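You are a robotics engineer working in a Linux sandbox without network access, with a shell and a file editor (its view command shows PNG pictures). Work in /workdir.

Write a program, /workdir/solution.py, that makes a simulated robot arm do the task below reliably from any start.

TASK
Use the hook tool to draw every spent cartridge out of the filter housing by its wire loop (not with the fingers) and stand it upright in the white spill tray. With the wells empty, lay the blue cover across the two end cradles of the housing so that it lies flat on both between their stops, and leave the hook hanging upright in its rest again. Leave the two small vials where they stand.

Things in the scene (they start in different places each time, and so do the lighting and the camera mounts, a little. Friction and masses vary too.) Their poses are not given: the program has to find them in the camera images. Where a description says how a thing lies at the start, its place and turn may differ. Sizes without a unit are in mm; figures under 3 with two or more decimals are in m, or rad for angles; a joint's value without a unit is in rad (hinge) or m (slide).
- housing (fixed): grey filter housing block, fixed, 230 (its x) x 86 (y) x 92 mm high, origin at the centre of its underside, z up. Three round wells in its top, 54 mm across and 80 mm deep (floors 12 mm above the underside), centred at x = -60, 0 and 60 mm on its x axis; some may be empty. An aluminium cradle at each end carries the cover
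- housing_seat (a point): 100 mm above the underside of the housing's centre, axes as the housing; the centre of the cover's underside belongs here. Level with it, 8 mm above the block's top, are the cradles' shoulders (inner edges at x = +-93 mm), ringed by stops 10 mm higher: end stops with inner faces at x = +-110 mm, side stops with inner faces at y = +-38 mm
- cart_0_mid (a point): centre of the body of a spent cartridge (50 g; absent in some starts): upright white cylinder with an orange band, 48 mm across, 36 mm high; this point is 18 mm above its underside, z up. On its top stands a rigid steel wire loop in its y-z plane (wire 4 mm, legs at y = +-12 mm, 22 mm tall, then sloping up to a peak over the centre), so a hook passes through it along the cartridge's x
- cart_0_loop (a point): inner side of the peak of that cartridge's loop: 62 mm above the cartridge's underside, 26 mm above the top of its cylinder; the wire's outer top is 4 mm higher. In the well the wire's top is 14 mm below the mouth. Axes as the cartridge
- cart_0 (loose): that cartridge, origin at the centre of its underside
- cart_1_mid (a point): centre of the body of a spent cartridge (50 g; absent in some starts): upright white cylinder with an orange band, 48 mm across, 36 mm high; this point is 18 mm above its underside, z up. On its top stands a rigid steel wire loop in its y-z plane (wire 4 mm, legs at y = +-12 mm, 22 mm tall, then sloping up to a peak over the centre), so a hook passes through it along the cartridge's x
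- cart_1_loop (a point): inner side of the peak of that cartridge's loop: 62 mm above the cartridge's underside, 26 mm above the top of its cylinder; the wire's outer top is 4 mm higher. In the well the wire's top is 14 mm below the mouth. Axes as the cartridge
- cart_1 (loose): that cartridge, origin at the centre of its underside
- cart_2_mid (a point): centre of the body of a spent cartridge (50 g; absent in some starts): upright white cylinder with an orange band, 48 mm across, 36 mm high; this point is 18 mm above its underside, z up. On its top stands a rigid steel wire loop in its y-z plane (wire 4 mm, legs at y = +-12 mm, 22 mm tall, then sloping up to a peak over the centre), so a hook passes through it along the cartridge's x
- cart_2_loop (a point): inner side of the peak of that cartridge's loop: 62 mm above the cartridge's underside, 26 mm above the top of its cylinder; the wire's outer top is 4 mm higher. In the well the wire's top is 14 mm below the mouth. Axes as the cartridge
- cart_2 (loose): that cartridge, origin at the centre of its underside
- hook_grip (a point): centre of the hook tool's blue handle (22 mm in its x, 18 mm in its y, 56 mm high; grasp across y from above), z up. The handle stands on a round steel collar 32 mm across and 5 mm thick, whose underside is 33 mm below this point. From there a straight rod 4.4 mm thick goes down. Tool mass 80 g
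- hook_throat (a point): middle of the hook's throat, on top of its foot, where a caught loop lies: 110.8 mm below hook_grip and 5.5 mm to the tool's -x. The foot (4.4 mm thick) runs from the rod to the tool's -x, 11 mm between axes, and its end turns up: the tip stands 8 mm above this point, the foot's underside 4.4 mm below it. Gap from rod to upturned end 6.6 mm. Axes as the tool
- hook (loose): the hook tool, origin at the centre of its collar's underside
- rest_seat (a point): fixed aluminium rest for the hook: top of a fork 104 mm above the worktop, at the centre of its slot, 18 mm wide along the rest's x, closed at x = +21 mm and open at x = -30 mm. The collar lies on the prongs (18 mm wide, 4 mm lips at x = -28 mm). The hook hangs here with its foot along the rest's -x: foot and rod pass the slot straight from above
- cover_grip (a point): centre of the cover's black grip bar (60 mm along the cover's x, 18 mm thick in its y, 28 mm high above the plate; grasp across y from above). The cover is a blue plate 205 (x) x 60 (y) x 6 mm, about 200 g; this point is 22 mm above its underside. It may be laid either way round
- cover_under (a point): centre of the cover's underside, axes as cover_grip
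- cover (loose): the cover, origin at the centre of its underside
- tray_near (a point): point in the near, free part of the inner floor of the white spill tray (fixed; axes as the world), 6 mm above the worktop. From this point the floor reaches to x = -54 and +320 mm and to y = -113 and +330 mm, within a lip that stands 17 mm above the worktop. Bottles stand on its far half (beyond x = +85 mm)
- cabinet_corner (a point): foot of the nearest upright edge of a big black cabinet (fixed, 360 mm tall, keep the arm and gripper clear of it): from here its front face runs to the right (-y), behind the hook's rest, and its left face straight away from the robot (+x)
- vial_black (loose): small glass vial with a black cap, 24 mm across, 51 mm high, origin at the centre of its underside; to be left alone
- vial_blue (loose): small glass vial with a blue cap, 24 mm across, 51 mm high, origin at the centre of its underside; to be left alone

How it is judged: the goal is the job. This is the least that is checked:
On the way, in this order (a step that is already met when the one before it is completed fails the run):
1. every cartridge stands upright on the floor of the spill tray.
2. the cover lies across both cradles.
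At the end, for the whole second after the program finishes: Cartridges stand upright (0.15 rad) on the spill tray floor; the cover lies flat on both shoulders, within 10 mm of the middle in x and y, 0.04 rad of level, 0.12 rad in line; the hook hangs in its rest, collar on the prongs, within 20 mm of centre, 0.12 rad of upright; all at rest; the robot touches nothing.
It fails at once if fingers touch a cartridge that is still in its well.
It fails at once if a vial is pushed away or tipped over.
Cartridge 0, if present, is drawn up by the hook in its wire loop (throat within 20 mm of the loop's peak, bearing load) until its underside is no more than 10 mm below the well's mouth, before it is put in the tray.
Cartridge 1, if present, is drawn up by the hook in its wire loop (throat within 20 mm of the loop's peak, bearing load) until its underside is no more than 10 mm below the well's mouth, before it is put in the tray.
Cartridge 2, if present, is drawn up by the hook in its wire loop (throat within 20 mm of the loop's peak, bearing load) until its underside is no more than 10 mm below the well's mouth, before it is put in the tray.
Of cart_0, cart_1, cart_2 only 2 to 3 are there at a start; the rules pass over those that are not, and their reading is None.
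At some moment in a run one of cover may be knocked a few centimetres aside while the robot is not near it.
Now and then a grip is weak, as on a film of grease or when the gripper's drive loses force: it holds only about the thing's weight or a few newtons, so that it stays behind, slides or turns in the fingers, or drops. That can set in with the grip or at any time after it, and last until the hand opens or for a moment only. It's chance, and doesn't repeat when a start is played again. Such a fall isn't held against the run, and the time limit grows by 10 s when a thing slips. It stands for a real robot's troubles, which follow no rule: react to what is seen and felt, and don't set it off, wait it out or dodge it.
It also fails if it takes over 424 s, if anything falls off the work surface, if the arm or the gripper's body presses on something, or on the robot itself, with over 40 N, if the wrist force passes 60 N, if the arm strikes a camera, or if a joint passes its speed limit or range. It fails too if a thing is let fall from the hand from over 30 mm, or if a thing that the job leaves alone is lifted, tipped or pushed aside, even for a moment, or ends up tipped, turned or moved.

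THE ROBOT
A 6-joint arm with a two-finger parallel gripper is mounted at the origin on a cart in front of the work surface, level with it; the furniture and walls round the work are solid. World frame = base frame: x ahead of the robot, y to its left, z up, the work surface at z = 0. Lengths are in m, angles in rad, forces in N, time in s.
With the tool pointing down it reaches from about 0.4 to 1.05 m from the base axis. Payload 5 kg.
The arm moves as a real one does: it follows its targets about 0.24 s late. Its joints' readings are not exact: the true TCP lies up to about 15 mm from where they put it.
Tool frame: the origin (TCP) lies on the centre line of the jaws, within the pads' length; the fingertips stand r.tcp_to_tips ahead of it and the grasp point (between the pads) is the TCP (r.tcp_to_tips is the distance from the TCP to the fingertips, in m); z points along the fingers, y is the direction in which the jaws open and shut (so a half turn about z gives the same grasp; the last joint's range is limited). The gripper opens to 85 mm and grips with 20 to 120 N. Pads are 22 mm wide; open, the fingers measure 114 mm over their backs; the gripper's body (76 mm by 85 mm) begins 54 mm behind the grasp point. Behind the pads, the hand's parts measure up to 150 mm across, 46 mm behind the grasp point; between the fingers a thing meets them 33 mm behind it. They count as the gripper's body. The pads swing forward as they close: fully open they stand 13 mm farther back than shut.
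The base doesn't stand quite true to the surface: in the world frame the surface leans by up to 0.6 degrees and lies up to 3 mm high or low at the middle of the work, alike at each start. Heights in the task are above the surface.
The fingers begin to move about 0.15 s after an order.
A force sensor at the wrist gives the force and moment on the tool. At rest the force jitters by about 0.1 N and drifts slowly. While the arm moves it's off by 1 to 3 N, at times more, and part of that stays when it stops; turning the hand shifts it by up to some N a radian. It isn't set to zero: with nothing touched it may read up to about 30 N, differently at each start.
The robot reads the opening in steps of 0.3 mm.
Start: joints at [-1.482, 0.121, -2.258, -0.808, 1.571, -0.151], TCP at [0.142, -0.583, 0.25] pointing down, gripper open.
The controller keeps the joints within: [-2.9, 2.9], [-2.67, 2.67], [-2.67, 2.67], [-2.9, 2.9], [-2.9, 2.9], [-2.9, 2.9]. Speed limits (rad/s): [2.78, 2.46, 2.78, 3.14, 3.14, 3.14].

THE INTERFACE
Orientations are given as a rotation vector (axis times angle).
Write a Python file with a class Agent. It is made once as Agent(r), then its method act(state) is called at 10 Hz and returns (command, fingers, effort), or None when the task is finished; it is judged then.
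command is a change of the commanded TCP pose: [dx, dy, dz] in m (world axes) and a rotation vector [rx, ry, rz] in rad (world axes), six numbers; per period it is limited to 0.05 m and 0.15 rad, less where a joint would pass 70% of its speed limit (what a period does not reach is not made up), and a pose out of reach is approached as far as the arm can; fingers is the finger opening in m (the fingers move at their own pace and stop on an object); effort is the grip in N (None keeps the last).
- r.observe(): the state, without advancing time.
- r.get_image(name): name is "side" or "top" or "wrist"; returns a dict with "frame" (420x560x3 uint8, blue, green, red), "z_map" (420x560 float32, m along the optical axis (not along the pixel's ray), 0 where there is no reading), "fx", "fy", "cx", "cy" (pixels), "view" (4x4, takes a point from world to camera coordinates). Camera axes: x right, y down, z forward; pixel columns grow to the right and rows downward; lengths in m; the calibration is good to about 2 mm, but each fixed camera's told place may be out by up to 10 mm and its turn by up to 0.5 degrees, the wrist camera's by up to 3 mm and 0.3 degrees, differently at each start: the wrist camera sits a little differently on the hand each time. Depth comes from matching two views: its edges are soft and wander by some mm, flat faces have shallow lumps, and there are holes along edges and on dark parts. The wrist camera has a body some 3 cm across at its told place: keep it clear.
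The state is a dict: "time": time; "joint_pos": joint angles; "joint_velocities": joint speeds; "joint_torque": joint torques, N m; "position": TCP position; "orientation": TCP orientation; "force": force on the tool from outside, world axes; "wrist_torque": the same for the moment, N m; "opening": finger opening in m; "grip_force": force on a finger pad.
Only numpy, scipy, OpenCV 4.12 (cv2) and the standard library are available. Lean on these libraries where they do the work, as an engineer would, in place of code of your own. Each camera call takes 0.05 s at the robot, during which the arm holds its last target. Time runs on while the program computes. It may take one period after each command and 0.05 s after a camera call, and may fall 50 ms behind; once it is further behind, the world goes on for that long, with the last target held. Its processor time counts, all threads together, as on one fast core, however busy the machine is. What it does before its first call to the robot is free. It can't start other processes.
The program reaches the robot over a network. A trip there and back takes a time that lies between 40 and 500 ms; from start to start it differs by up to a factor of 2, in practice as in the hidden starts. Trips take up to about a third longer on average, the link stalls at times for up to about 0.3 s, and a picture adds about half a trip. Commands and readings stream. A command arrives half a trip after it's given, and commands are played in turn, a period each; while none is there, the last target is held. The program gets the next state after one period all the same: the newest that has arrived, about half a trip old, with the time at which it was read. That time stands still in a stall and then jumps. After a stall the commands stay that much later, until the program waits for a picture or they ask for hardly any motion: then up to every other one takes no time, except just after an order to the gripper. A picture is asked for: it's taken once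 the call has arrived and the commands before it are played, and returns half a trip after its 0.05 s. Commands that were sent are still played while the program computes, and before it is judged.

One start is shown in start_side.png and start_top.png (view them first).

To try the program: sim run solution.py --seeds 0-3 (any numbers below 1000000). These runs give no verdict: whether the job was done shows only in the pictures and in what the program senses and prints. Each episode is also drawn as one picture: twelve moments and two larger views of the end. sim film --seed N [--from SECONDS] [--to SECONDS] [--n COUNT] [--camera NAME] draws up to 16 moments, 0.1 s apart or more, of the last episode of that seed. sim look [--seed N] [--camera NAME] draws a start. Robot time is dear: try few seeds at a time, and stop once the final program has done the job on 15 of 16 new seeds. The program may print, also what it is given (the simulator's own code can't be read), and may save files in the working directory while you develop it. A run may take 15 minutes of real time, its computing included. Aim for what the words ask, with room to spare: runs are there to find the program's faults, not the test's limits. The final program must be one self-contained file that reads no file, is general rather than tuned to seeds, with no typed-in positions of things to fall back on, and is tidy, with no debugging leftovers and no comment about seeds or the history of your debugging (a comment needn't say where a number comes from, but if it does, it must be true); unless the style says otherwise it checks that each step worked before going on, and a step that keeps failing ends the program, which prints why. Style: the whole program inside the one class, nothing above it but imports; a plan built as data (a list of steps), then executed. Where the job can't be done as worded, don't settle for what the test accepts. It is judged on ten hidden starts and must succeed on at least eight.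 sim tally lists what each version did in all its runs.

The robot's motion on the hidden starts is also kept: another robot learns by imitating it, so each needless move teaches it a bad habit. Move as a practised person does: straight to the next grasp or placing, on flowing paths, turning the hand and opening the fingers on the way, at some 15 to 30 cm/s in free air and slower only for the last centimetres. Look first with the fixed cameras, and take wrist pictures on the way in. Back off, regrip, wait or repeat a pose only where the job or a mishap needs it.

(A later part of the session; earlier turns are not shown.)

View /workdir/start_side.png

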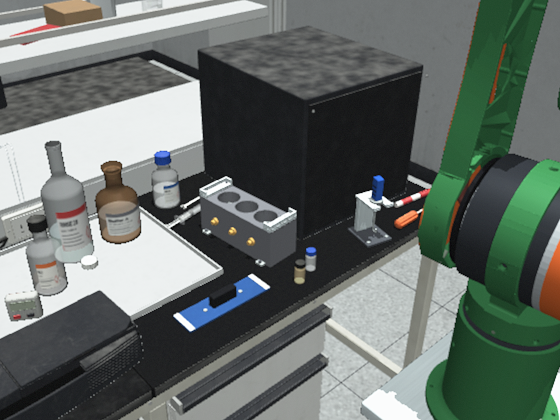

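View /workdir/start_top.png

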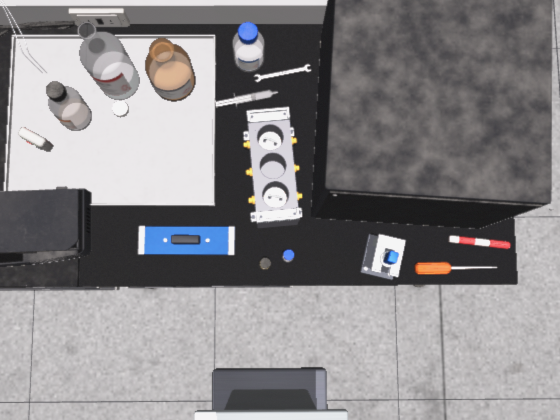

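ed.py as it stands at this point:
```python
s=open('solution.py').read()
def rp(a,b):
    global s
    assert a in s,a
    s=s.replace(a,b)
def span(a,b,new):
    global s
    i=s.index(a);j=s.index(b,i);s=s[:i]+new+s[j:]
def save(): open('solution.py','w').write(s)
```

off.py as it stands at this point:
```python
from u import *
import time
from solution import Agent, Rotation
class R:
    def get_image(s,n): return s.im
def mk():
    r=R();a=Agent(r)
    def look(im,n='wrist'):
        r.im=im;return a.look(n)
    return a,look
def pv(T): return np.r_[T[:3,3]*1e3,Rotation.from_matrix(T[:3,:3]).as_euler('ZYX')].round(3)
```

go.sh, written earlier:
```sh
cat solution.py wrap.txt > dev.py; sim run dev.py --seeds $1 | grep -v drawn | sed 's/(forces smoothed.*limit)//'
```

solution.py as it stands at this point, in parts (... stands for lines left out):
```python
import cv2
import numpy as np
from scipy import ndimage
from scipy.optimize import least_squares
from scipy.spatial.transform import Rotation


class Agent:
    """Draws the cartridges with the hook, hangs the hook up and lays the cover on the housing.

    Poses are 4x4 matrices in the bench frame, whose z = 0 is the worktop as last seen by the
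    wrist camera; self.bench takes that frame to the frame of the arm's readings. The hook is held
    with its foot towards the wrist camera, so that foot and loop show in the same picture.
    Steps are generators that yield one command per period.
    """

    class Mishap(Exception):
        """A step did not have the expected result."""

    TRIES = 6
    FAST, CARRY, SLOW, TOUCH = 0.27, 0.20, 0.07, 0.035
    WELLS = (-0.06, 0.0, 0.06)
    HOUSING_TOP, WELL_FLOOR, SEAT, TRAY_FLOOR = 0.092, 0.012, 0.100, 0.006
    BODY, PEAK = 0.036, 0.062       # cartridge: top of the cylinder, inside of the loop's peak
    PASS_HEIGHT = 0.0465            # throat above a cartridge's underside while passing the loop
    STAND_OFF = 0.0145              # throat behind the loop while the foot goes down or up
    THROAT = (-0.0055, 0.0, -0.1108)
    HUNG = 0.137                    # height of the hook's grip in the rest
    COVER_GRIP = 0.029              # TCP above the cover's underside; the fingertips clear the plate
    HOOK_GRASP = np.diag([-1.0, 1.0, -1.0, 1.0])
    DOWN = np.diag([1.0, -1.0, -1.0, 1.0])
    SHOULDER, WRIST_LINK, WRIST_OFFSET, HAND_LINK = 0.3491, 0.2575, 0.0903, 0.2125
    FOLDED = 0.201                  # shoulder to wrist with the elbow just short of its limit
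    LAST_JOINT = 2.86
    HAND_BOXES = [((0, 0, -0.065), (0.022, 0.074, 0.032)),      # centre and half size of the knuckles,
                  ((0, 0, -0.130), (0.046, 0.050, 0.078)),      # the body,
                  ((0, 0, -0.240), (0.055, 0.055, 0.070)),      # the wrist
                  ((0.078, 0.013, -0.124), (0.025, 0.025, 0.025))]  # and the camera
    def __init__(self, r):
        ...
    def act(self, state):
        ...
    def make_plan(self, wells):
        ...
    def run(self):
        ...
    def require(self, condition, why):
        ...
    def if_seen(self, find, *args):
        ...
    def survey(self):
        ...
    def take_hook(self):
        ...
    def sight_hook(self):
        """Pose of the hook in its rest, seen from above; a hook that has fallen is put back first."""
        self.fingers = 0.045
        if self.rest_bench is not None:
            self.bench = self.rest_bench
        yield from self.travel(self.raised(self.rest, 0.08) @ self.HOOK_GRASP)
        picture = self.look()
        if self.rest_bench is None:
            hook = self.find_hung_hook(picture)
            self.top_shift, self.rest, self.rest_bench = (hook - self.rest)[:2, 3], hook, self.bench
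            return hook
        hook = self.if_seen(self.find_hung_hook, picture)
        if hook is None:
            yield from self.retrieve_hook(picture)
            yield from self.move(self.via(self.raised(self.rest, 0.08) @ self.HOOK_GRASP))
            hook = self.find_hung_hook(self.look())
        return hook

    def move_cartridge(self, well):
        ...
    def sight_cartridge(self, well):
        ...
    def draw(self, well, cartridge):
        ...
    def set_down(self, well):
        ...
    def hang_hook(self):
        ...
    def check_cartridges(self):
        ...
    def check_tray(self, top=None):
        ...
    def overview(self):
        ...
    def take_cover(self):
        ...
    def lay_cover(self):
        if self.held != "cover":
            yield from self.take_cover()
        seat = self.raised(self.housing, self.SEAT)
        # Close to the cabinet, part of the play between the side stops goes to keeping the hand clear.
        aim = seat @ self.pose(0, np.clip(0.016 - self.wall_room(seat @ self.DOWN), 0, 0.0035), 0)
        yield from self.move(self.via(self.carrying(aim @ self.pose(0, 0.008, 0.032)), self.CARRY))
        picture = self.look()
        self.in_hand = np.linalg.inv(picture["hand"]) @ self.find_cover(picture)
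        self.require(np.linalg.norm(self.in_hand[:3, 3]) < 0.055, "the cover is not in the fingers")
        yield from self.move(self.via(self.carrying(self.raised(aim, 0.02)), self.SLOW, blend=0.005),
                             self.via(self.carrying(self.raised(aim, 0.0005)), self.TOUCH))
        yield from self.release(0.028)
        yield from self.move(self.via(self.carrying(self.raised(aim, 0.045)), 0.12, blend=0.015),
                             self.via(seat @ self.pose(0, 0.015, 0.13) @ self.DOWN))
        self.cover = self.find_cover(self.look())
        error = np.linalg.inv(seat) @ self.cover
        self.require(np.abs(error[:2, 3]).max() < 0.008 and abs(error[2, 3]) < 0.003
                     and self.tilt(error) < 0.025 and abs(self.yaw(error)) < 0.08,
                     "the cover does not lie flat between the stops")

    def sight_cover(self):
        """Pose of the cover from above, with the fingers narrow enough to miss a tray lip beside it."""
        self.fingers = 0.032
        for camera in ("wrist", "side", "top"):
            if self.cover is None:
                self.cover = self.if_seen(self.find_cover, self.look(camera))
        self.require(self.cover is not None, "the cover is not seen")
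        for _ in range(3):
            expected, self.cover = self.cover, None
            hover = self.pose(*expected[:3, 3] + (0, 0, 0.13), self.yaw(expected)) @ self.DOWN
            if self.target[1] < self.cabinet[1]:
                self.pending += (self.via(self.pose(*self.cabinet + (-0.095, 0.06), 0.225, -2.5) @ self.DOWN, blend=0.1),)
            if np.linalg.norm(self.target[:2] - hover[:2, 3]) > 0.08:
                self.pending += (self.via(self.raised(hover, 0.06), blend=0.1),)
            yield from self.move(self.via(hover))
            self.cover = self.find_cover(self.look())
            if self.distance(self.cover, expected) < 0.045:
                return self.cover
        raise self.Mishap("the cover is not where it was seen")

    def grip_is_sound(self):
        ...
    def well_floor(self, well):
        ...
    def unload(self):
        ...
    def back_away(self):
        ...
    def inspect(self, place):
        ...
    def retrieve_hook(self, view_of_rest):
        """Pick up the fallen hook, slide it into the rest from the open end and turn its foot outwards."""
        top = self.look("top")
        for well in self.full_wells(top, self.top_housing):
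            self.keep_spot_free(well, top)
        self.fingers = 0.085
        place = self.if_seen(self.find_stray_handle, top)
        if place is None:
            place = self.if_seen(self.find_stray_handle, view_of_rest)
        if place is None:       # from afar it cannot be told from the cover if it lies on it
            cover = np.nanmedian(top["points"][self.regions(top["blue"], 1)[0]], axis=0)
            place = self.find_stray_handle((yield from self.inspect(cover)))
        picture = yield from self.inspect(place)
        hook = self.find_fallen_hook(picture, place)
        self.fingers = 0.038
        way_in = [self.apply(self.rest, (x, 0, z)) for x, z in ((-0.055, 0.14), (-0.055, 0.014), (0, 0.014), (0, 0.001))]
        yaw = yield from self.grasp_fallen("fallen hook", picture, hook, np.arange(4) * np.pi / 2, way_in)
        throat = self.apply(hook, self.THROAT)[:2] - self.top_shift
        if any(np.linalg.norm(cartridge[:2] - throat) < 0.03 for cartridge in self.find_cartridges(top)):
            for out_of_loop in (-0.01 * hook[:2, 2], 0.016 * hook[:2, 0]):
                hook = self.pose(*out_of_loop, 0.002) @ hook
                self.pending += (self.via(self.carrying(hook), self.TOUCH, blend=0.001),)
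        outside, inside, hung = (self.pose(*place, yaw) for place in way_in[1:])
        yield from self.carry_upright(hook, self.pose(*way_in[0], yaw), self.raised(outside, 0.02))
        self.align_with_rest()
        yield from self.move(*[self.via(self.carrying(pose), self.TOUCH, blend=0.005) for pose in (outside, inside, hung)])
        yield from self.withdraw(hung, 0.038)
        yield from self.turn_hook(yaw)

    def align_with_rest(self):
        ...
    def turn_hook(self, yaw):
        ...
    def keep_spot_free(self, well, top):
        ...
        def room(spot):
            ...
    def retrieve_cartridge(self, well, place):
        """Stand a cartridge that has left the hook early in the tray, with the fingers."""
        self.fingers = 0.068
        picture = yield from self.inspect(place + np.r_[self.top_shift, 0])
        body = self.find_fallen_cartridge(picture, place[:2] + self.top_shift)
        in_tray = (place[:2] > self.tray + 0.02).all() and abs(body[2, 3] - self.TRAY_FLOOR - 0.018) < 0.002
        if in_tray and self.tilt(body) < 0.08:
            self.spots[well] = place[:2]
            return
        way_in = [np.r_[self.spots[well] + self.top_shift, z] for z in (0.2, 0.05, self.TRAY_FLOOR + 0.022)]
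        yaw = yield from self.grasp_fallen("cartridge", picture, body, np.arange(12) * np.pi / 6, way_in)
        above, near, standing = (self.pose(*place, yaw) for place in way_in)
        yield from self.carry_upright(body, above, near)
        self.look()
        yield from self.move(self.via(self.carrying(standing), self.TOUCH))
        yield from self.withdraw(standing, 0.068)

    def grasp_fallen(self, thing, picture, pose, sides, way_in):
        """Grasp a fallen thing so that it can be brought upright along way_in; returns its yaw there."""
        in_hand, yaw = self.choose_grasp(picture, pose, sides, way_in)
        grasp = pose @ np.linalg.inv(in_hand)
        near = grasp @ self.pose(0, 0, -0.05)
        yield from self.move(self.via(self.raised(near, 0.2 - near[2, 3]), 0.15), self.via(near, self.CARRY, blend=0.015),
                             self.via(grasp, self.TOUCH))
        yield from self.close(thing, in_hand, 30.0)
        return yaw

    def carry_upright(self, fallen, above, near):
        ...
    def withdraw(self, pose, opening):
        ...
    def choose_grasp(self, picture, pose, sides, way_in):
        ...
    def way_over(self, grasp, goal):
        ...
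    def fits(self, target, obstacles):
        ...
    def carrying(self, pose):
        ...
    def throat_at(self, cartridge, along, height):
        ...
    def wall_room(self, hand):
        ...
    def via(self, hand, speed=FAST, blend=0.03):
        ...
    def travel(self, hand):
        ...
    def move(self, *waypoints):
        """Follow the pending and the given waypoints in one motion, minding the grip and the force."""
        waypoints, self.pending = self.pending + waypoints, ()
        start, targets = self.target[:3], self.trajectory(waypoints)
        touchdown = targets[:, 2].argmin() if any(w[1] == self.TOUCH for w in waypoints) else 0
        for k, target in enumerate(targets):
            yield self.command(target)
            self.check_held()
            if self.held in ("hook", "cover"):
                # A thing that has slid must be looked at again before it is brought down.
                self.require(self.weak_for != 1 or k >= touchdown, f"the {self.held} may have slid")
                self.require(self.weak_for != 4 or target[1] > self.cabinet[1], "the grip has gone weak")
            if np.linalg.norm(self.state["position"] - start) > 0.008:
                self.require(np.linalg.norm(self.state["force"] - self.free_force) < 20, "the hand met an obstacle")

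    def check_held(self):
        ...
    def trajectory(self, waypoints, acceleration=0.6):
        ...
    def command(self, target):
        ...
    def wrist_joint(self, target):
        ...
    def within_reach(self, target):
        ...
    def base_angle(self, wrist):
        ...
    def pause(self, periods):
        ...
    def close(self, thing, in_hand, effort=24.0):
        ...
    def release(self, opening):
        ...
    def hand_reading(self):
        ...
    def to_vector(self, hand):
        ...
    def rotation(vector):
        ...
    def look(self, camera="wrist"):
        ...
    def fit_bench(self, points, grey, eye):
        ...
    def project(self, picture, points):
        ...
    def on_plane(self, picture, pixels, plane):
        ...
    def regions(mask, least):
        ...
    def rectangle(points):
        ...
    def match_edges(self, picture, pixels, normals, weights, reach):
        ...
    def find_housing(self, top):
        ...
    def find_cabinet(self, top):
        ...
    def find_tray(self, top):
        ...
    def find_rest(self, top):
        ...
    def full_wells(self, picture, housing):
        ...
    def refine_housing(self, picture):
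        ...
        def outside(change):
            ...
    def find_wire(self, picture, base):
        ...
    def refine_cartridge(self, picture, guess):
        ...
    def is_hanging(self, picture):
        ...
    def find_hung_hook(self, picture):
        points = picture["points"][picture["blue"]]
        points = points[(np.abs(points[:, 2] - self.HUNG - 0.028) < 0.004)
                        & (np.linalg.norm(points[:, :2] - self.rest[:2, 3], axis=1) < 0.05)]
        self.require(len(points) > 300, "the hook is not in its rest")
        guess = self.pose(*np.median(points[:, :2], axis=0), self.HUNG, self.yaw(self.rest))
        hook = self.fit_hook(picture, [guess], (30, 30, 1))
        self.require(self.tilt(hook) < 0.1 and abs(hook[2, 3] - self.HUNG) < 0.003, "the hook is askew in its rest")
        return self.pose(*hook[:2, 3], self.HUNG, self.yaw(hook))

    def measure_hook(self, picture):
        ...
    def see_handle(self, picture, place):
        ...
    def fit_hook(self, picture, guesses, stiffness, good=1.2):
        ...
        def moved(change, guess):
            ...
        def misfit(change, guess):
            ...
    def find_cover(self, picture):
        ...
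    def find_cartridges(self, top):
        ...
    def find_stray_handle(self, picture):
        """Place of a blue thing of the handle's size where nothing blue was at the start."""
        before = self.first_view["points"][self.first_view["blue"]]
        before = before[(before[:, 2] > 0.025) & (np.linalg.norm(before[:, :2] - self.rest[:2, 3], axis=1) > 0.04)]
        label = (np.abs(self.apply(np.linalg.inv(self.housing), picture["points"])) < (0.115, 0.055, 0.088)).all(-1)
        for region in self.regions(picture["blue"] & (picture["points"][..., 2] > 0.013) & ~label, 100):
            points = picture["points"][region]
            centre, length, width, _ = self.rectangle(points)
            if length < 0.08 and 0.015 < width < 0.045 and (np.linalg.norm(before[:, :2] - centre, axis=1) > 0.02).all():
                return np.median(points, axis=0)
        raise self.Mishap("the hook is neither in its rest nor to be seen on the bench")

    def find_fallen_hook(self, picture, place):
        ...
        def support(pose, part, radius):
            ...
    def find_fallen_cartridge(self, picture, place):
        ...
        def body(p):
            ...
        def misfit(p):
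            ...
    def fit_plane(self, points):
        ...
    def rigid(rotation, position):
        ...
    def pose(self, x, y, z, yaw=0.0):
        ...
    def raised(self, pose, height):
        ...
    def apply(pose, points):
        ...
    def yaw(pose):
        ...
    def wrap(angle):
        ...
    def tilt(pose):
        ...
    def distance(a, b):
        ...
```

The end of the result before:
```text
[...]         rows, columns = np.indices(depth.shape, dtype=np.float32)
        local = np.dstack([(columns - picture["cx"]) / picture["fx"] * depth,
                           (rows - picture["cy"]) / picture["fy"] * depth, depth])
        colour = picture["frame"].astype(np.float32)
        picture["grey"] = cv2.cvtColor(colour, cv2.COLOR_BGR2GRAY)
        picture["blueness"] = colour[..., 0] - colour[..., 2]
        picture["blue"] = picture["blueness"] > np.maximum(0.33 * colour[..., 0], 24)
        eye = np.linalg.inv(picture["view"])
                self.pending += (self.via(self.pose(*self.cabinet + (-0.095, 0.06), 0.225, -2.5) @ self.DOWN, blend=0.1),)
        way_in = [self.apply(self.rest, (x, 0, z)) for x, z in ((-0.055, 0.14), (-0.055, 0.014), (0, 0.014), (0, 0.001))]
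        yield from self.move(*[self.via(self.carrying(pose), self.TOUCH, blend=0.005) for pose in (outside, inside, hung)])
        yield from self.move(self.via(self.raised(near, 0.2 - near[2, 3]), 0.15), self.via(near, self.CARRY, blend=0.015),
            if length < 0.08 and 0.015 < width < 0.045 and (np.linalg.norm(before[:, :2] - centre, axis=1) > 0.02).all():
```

```bash
cd /workdir; python3 - <<'E'
from ed import *
rp("""        touchdown = targets[:, 2].argmin() if any(w[1] == self.TOUCH for w in waypoints) else 0
""","""        lowest = np.argmax(targets[:, 2] < targets[:, 2].min() + 0.001)
        touchdown = lowest if any(speed == self.TOUCH for _, speed, _ in waypoints) else 0
""")
rp("""                self.pending += (self.via(self.pose(*self.cabinet + (-0.095, 0.06), 0.225, -2.5) @ self.DOWN, blend=0.1),)
""","""                past_corner = self.pose(*self.cabinet + (-0.095, 0.06), 0.225, -2.5) @ self.DOWN
                self.pending += (self.via(past_corner, blend=0.1),)
""")
rp("(x, 0, z)) for x, z in ((-0.055","(x, 0, z))\n                  for x, z in ((-0.055")
rp("blend=0.005) for pose in (outside","blend=0.005)\n                               for pose in (outside")
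rp("""0.15), self.via(near, self.CARRY, blend=0.015),
                             self.via(grasp""","""0.15),
                             self.via(near, self.CARRY, blend=0.015), self.via(grasp""")
rp("""            if length < 0.08 and 0.015 < width < 0.045 and (np.linalg.norm(before[:, :2] - centre, axis=1) > 0.02).all():
""","""            is_new = (np.linalg.norm(before[:, :2] - centre, axis=1) > 0.02).all()
            if is_new and length < 0.08 and 0.015 < width < 0.045:
""")
rp("        self.look()\n","        self.look()     # renews the bench frame, which differs with the hand at a slant\n")
rp("with its foot towards the wrist camera, so that foot and loop show in the same picture.","with its foot towards the wrist camera, which keeps the camera clear of the cabinet at the rest\n    and shows handle and loop in the same picture at the wells.")
rp("Stand a cartridge that has left the hook early in the tray, with the fingers.","Look at a cartridge that is off its spot; unless it stands in the tray, put it there by hand.")
save()
E
sim run solution.py --seeds 100-107 | sed 's/(forces smoothed.*limit)//'
```

```text
seed 100: ran (48.76 s, 0.12 s of it while the program computed)
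  peaks : {'wrist_N': 13.69, 'joint_speed': 0.4}
  printed:
    Job done.
seed 101: ran (49.89 s, 0.16 s of it while the program computed)
  peaks : {'wrist_N': 12.57, 'joint_speed': 0.41}
  printed:
    Job done.
seed 102: ran (52.68 s, 0.12 s of it while the program computed)
  peaks : {'wrist_N': 11.23, 'joint_speed': 0.4}
  printed:
    Job done.
seed 103: ran (53.31 s, 0.23 s of it while the program computed)
  peaks : {'wrist_N': 14.12, 'joint_speed': 0.42}
  printed:
    Job done.
seed 104: ran (50.89 s, 0.06 s of it while the program computed)
  peaks : {'wrist_N': 12.97, 'joint_speed': 0.42}
  printed:
    Job done.
seed 105: ran (55.64 s, 0.14 s of it while the program computed)
  peaks : {'wrist_N': 13.22, 'joint_speed': 0.43}
  printed:
    7.1 s, move cartridge 0 to the tray: the grip has gone weak
    7.7 s, move cartridge 0 to the tray: the hook slipped out of the fingers
    Job done.
seed 106: ran (39.88 s, 0.99 s of it while the program computed)
  peaks : {'wrist_N': 11.68, 'joint_speed': 0.4}
  printed:
    32.6 s, hang up the hook: the hook's handle is not clear
    33.7 s, hang up the hook: the hook's handle is not clear
    34.7 s, hang up the hook: the hook's handle is not clear
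    35.7 s, hang up the hook: the hook's handle is not clear
    36.8 s, hang up the hook: the hook's handle is not clear
    37.8 s, hang up the hook: the hook's handle is not clear
    Giving up: could not hang up the hook in 6 tries.
seed 107: ran (57.66 s, 0.07 s of it while the program computed)
  peaks : {'wrist_N': 12.91, 'joint_speed': 0.43}
  printed:
    Job done.
seed 100 drawn, picture: /workdir/pics/film_62_100.png
seed 101 drawn, picture: /workdir/pics/film_62_101.png
seed 102 drawn, picture: /workdir/pics/film_62_102.png
seed 103 drawn, picture: /workdir/pics/film_62_103.png
seed 104 drawn, picture: /workdir/pics/film_62_104.png
seed 105 drawn, picture: /workdir/pics/film_62_105.png
seed 106 drawn, picture: /workdir/pics/film_62_106.png
seed 107 drawn, picture: /workdir/pics/film_62_107.png
8 run
```

```bash
cd /workdir; bash go.sh 106 | tee o.txt; cat > t15.py <<'E'
from off import *
import sys
log,ims,v=pickle.load(open('d/r_%s.pkl'%sys.argv[1],'rb'));a,look=mk();a.mount=v['mount'];o=[]
for k in (2,3,6,9,10):
    p=look(ims[k]);pl=v['rest'][:3,3] if k==2 or log[ims[k]['n']-1][3] is None else p['hand'][:3,3]
    ol,s=a.see_handle(p,pl);c=up(p['frame'][150:,170:320],3)
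    for q in ol:cv2.circle(c,np.int32((q-[170,150]+.5)*3),1,(0,0,255),-1)
    o.append(c);print(p['blueness'][250:410:12,240].round(),p['grey'][250:410:12,240].round())
cv2.imwrite('a.png',np.hstack(o))
E
python3 t15.py $(grep ' id ' o.txt | awk '{print $2}')
```

View /workdir/a.png

```text
seed 106: ran (40.2 s, 1.28 s of it while the program computed)
  peaks : {'wrist_N': 11.87, 'joint_speed': 0.4}
  printed:
    id 69655649
    10.6 throat [  6.4  -0.6 113.2]
    32.7 s, hang up the hook: the hook's handle is not clear
    33.8 s, hang up the hook: the hook's handle is not clear
    34.8 s, hang up the hook: the hook's handle is not clear
    35.9 s, hang up the hook: the hook's handle is not clear
    36.9 s, hang up the hook: the hook's handle is not clear
    38.0 s, hang up the hook: the hook's handle is not clear
    Giving up: could not hang up the hook in 6 tries.
    end 38.0
1 run
[8. 7. 7. 8. 7. 7. 7. 6. 7. 3. 4. 5. 1. 3.] [170. 172. 187. 187. 190. 188. 169.  61.  53.  52.  50.  47.  47.  48.]
[ 10.  70.  72.  78.  82.  81.  84.  90. 109. 112. 114. 113. 114. 110.] [138.  66.  65.  61.  61.  59.  57.  52.  67.  71.  71.  71.  67.  72.]
[  8.  69.  76.  81.  81.  84.  87.  92. 109. 113. 115. 112. 115. 114.] [127.  67.  66.  62.  62.  62.  60.  55.  69.  71.  70.  71.  70.  69.]
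[ 10.  72.  81.  87.  90.  95.  97. 103. 174. 178. 174. 173. 137. 139.] [158.  83.  78.  75.  72.  74.  73.  72. 137. 127. 129. 127.  92.  87.]
[ 10.  74.  81.  84.  92.  95. 102. 120. 173. 175. 174. 175. 174. 177.] [159.  84.  78.  79.  73.  74.  70.  87. 137. 129. 129. 127. 127. 125.]
```

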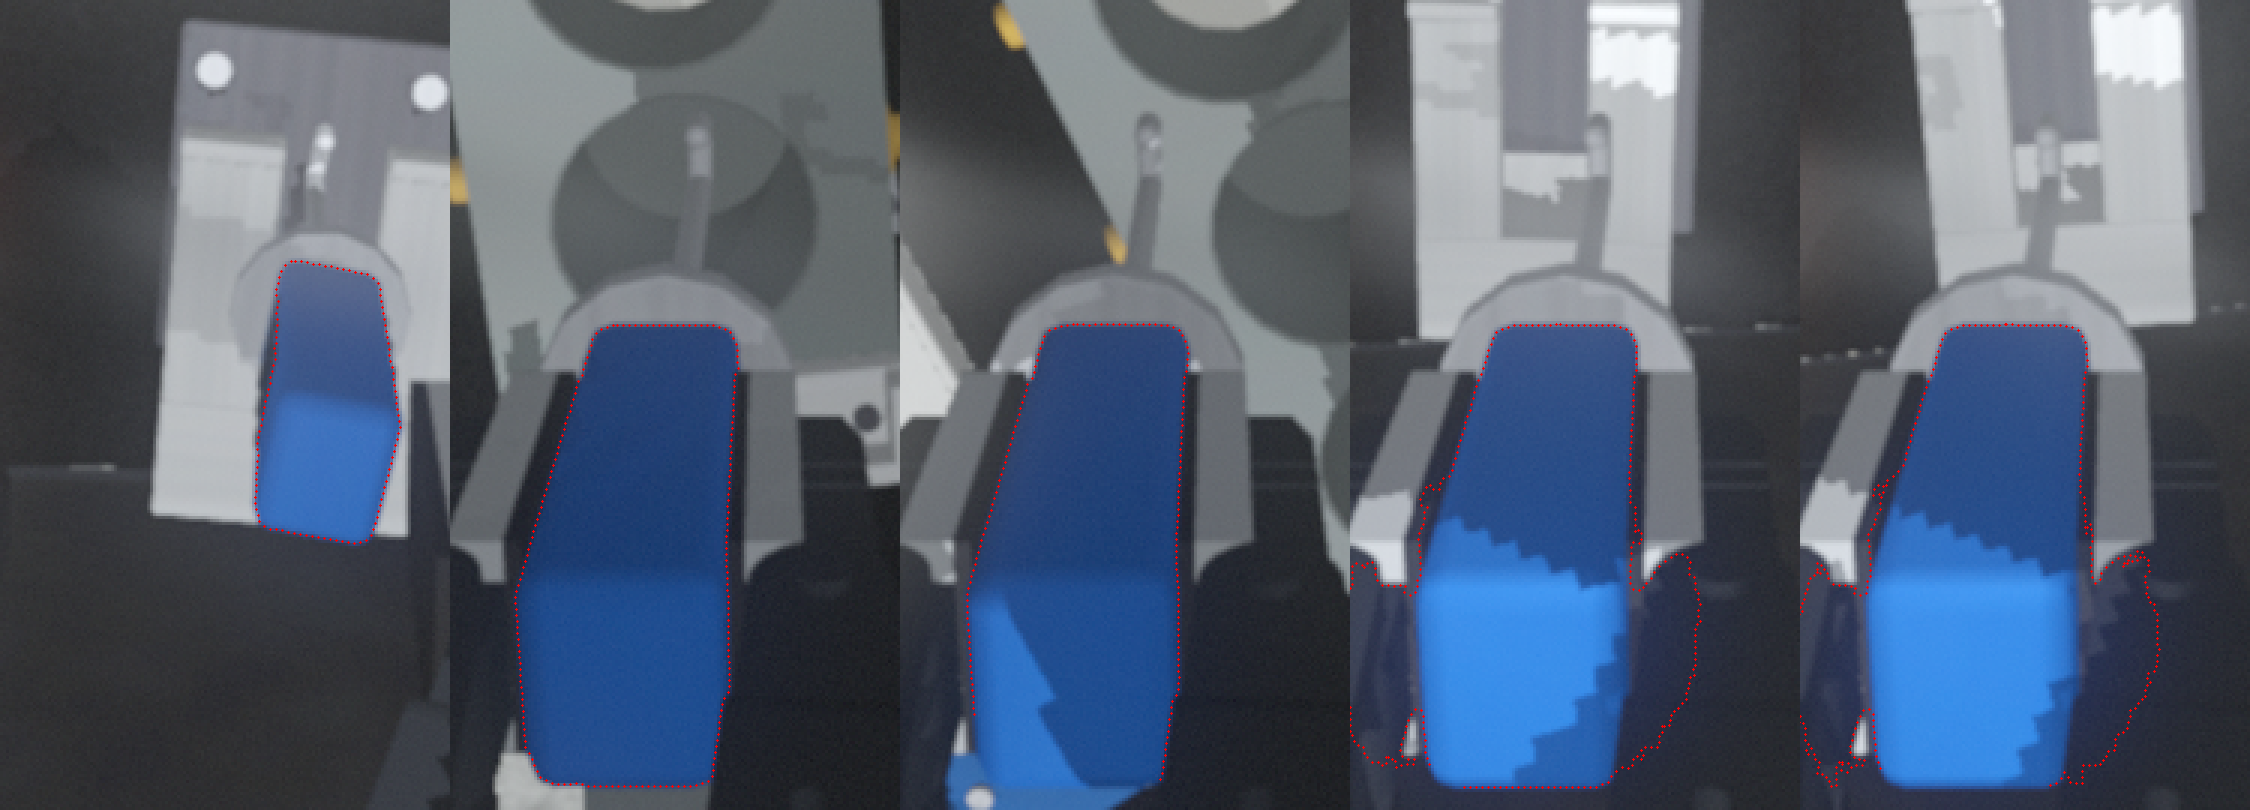

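```bash
cd /workdir; python3 - <<'E'
from ed import *
rp("""        picture["blueness"] = colour[..., 0] - colour[..., 2]
        picture["blue"] = picture["blueness"] > np.maximum(0.33 * colour[..., 0], 24)
""","""        blueness = picture["blueness"] = colour[..., 0] - colour[..., 2]
        # The lens's halo round a lit blue thing has less green than the paint and is fainter than its surroundings.
        picture["halo"] = ((colour[..., 1] - colour[..., 2] < 0.25 * blueness)
                           & (blueness < 0.8 * cv2.blur(blueness, (45, 45))))
        picture["blue"] = (blueness > np.maximum(0.33 * colour[..., 0], 24)) & ~picture["halo"]
""")
rp("""self.regions(near & (blueness > np.max""","""self.regions(near & ~picture["halo"] & (blueness > np.max""")
rp("""np.uint8(picture["blue"] & (zone == 0))""","""np.uint8(picture["blue"] & (blueness > 35) & (zone == 0))""")
rp("""        self.in_hand = np.linalg.inv(picture["hand"]) @ self.fit_hook(picture, guesses, (200, 20, 200))
        self.jaw_offset = self.in_hand[1, 3]
""","""        hook = self.if_seen(self.fit_hook, picture, guesses, (200, 20, 200))
        if hook is None:        # in a poor picture the last pose stands, if the handle is there and has not slipped
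            self.see_handle(picture, guesses[0][:3, 3])
            self.require(not self.felt_slip, "the hook has slipped and its handle is not clear")
            return
        self.in_hand, self.felt_slip = np.linalg.inv(picture["hand"]) @ hook, False
        self.jaw_offset = self.in_hand[1, 3]
""")
rp("        command = next(","        self.felt_slip |= self.weak_for > 0\n        command = next(")
rp("        self.hooked = None          #","        self.felt_slip = False      # since the hook was last measured in the hand\n        self.hooked = None          #")
save()
E
cat > t16.py <<'E'
from off import *
import solution
from multiprocessing import Pool
def one(f):
    log,ims,v=pickle.load(open(f,'rb'));a,look=mk();a.mount=v['mount'];a.rest=v['rest'];o=[];E=[];H=[];C=[]
    ls=solution.least_squares;last=[]
    def w(*x,**k):r=ls(*x,**k);last.append(np.minimum(abs(r.fun),3).mean());return r
    solution.least_squares=w
    for k,im in enumerate(ims):
        st,tg,fi,h=log[im['n']-1]
        if im['name']!='wrist' or k==0:continue
        p=look(im);last.clear()
        if h=='hook':
            a.in_hand=im['in_hand'];a.if_seen(a.measure_hook,p);o.append(a.apply(a.in_hand,a.THROAT)*1e3);E.append(min(last+[9]))
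        elif tg[1]<-.08: r=a.if_seen(a.find_hung_hook,p);H.append(None if r is None else round(float(min(last)),2))
        else: c=a.if_seen(a.find_cover,p);C.append(None if c is None else round(c[2,3]*1e3))
    solution.least_squares=ls
    t=look(ims[1],'top');a.cabinet=a.find_cabinet(t)[:2,3]
    return f[4:-4],np.ptp(o,axis=0).round(1) if o else 0,round(float(max(E+[0])),2),H,C,((a.find_rest(t)-v['rest'])[:2,3]*1e3).round(),round(float(a.yaw(a.find_rest(t))-a.yaw(v['rest'])),2)
with Pool(4) as P:
    for r in P.map(one,sorted(glob.glob('d/r_*'))):print(*r)
E
OMP_NUM_THREADS=1 OPENBLAS_NUM_THREADS=1 python3 t16.py; bash go.sh 106
```

```text
10164989 [1.4 0.4 0.3] 0.87 [0.83, 0.57] [0, 135, 100] [2. 7.] -0.02
10468158 [0.1 0.  0. ] 0.92 [0.85, None, None, None, None] [] [-10.  -1.] -0.04
17449643 [1.6 0.2 0.3] 1.11 [0.76, 0.61] [0, 0, 0, 136, 100] [ 3. 10.] 0.07
22487128 [1.6 0.2 0.3] 1.1 [0.73, 0.64] [0, 0, 136, 100] [ 3. 10.] 0.07
23698170 [1.  0.2 0.3] 1.16 [0.49, 0.58] [0, 137, 100] [-9.  8.] 0.07
24527254 [2.4 0.2 0.5] 1.14 [0.94, 0.47] [0, 0, 135, 100] [-21.   0.] -0.03
29014858 [1.5 0.5 3.3] 0.95 [0.74, 0.6, 0.61, 0.56] [0, 138, 100] [-6.  3.] -0.07
29108368 [1.6 0.3 0.3] 1.13 [0.76, 0.61] [0, 0, 136, 100] [ 3. 10.] 0.07
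29335573 [1.4 0.1 0.5] 0.85 [0.46, 0.41, 0.46, 0.44, 0.47, 0.49, 0.47, 0.47, 0.43, 0.48, 0.45] [] [3. 7.] 0.11
29390632 [1.1 0.2 0.2] 0.97 [0.67, 0.63, 0.53, 0.65] [0, 138, 100] [-7. 11.] 0.01
29413635 [1.2 0.4 0.3] 0.84 [0.48, 0.55, 0.54, 0.54] [0, 136, 100] [-8. 14.] 0.11
34421340 [0.9 0.1 0.2] 0.86 [0.65, 0.45] [0, 137, 100] [-4. 10.] 0.06
37886423 [1.5 0.2 0.3] 1.24 [0.63, 0.63] [0, 134, 100] [-15.  18.] 0.04
37886548 [1.1 0.1 0.3] 1.03 [0.52, 0.51] [0, 0, 0] [-5. -5.] 0.02
37886647 [1.  0.2 0.3] 0.87 [0.59, 0.53] [0, 0, 0] [-4.  4.] 0.01
37887571 [1.2 0.3 0.3] 0.87 [0.84, 0.56] [0, 0] [-1.  6.] -0.11
39620486 [2.2 0.5 0.7] 1.1 [0.64, 0.53, 0.53, 0.48] [0, 0, 0, 135, 100] [-8. -7.] 0.03
43392854 [0.7 0.2 0.3] 0.85 [0.66, None, None, 0.6, 0.43] [0, 0, 136, 100] [-4. 10.] 0.06
4355800 [1.4 0.2 0.3] 1.14 [0.76, 0.66, 0.62] [0, 0] [ 3. 10.] 0.07
43818696 [1.6 0.2 0.2] 1.12 [0.77, 0.67] [0, 0] [ 3. 10.] 0.07
43821557 [1.3 0.2 0.2] 0.84 [0.63, 0.47] [0, 0, 136, 100] [-4. 10.] 0.06
5914404 [0.8 0.3 0.2] 1.16 [0.95, 0.52] [0, 136, 100] [-8. -1.] 0.01
59554225 [3.2 0.3 0.6] 1.34 [1.29, 0.72, 0.66, 0.7] [0, 135, 100] [-7.  9.] 0.05
61326159 [2.8 0.5 0.3] 1.08 [1.08, 0.57, 0.63, 0.79] [0, 0, 0, 0, 0, 0, 0, 136, 100] [-13.  -5.] -0.02
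61430644 [2.1 1.1 4.9] 1.21 [1.1, 0.55, 0.5, 0.82, 0.63, 0.6, 0.67] [0, 134, 100] [ 1. 15.] -0.05
61902491 [1.2 0.4 0.3] 1.22 [0.84, 0.71, 0.68, 0.63, 0.63, 0.65, 0.62, 0.67, 0.63, 0.6, 0.65, 0.69, 0.63, 0.61] [] [-13.   8.] 0.05
63819253 [2.  0.3 0.3] 1.12 [0.77, 0.62, 0.66, 0.6] [0, 136, 100] [ 3. 10.] 0.07
6663674 [1.6 0.8 0.5] 1.19 [1.08, 0.6, 0.56, 0.6, 0.66, 0.55, 0.73, 0.67, 0.58, 0.62] [] [ 1. 15.] -0.07
67384951 [0.7 0.1 0.2] 0.85 [0.67, None, None, None, None, None] [None, None, None, 0, 0] [-4. 10.] 0.06
68836106 [0.1 0.2 0. ] 9.0 [0.8] [] [-13.   8.] 0.05
69655649 [1.3 0.4 0.4] 1.03 [0.77] [] [-9. -1.] 0.12
70510828 [0.7 0.  0.1] 1.1 [0.74, None] [0] [ 3. 10.] 0.08
7159629 [0.  0.1 0.1] 1.0 [0.61, None, None, None, None, None] [0, 0, 0, 0, 0] [-8. -7.] 0.04
72709807 [1.6 0.2 1.3] 0.94 [0.88, 0.5, 0.54, 0.49, 0.55, 0.47, 0.51, 0.55, 0.48, 0.56, 0.44] [] [-10.  -1.] -0.04
7515746 [1.3 0.1 0.4] 0.82 [0.46, 0.39] [0, 138, 100] [3. 7.] 0.11
7523521 [0.8 0.2 0.2] 0.83 [0.65, 0.42] [0, 138, 100] [-4. 10.] 0.06
7739414 [0.9 0.2 0.3] 1.06 [0.54, 0.52] [0, 137, 100] [-16.   7.] 0.0
8031070 [1.3 0.7 0.5] 1.16 [0.58, 0.56] [0, 135, 100] [-4.  4.] 0.01
8495755 [1.5 0.3 0.3] 1.06 [1.06, 0.69] [0, 138, 100] [-13.  -5.] -0.03
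85675296 0 0.0 [0.46, None, None, None, None] [None, None, None, None] [3. 7.] 0.11
8688119 [1.  0.3 0.3] 0.95 [0.8, 0.56] [0, 139, 100] [-6.  3.] -0.06
88406246 [0.7 0.1 0.2] 1.07 [0.74, None, None, None, None, None] [0, 0, 0, 0, 0] [ 3. 10.] 0.08
88406394 [0.1 0.1 0.1] 1.0 [0.62, None, None, None] [None, 0] [-8. -7.] 0.04
9210557 [1.3 0.2 0.3] 0.83 [0.69, 0.57] [0, 137, 100] [-6. -1.] -0.04
99989724 [0.8 0.1 0.2] 0.93 [0.86, None, None, 0.76, 0.49] [None, 0, 0, 137, 100] [-10.  -1.] -0.04
seed 106: ran (50.96 s, 0.26 s of it while the program computed)
  peaks : {'wrist_N': 14.06, 'joint_speed': 0.4}
  printed:
    id 73870607
    10.5 throat [  6.8  -0.6 113.3]
    21.0 throat [  5.1  -0.5 113.7]
    32.6 throat [  6.9  -0.8 113.2]
    Job done.
    end 48.4
1 run
```

```bash
cd /workdir; python3 - <<'E'
from ed import *
rp("""        hook = self.fit_hook(picture, [guess], (30, 30, 1))
""","""        hook = self.if_seen(self.fit_hook, picture, [guess], (30, 30, 1))
        if hook is None:        # the outline is poor, but depth has found the handle's top
            return guess
""")
save()
E
sim run solution.py --seeds 200-207 | sed 's/(forces smoothed.*limit)//' | grep -v drawn
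```

```text
seed 200: ran (57.41 s, 0.11 s of it while the program computed)
  peaks : {'wrist_N': 13.34, 'joint_speed': 0.4}
  printed:
    Job done.
seed 201: ran (57.88 s, 0.13 s of it while the program computed)
  peaks : {'wrist_N': 14.59, 'joint_speed': 0.43}
  printed:
    Job done.
seed 202: ran (48.77 s, 0.2 s of it while the program computed)
  peaks : {'wrist_N': 14.24, 'joint_speed': 0.4}
  printed:
    Job done.
seed 203: ran (48.91 s, 0.22 s of it while the program computed)
  peaks : {'wrist_N': 12.57, 'joint_speed': 0.42}
  printed:
    Job done.
seed 204: ran (55.48 s, 0.5 s of it while the program computed)
  peaks : {'wrist_N': 13.53, 'joint_speed': 0.41}
  printed:
    42.5 s, lay the cover: the cover slipped out of the fingers
    Job done.
seed 205: ran (77.8 s, 1.49 s of it while the program computed)
  peaks : {'wrist_N': 13.24, 'joint_speed': 0.41}
  printed:
    57.2 s, lay the cover: the cover slipped out of the fingers
    63.7 s, lay the cover: the cover slipped out of the fingers
    Job done.
seed 206: ran (61.13 s, 0.39 s of it while the program computed)
  peaks : {'wrist_N': 14.43, 'joint_speed': 0.4}
  printed:
    Job done.
seed 207: ran (59.22 s, 1.69 s of it while the program computed)
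  peaks : {'wrist_N': 13.28, 'joint_speed': 0.42}
  printed:
    Job done.
8 run
```

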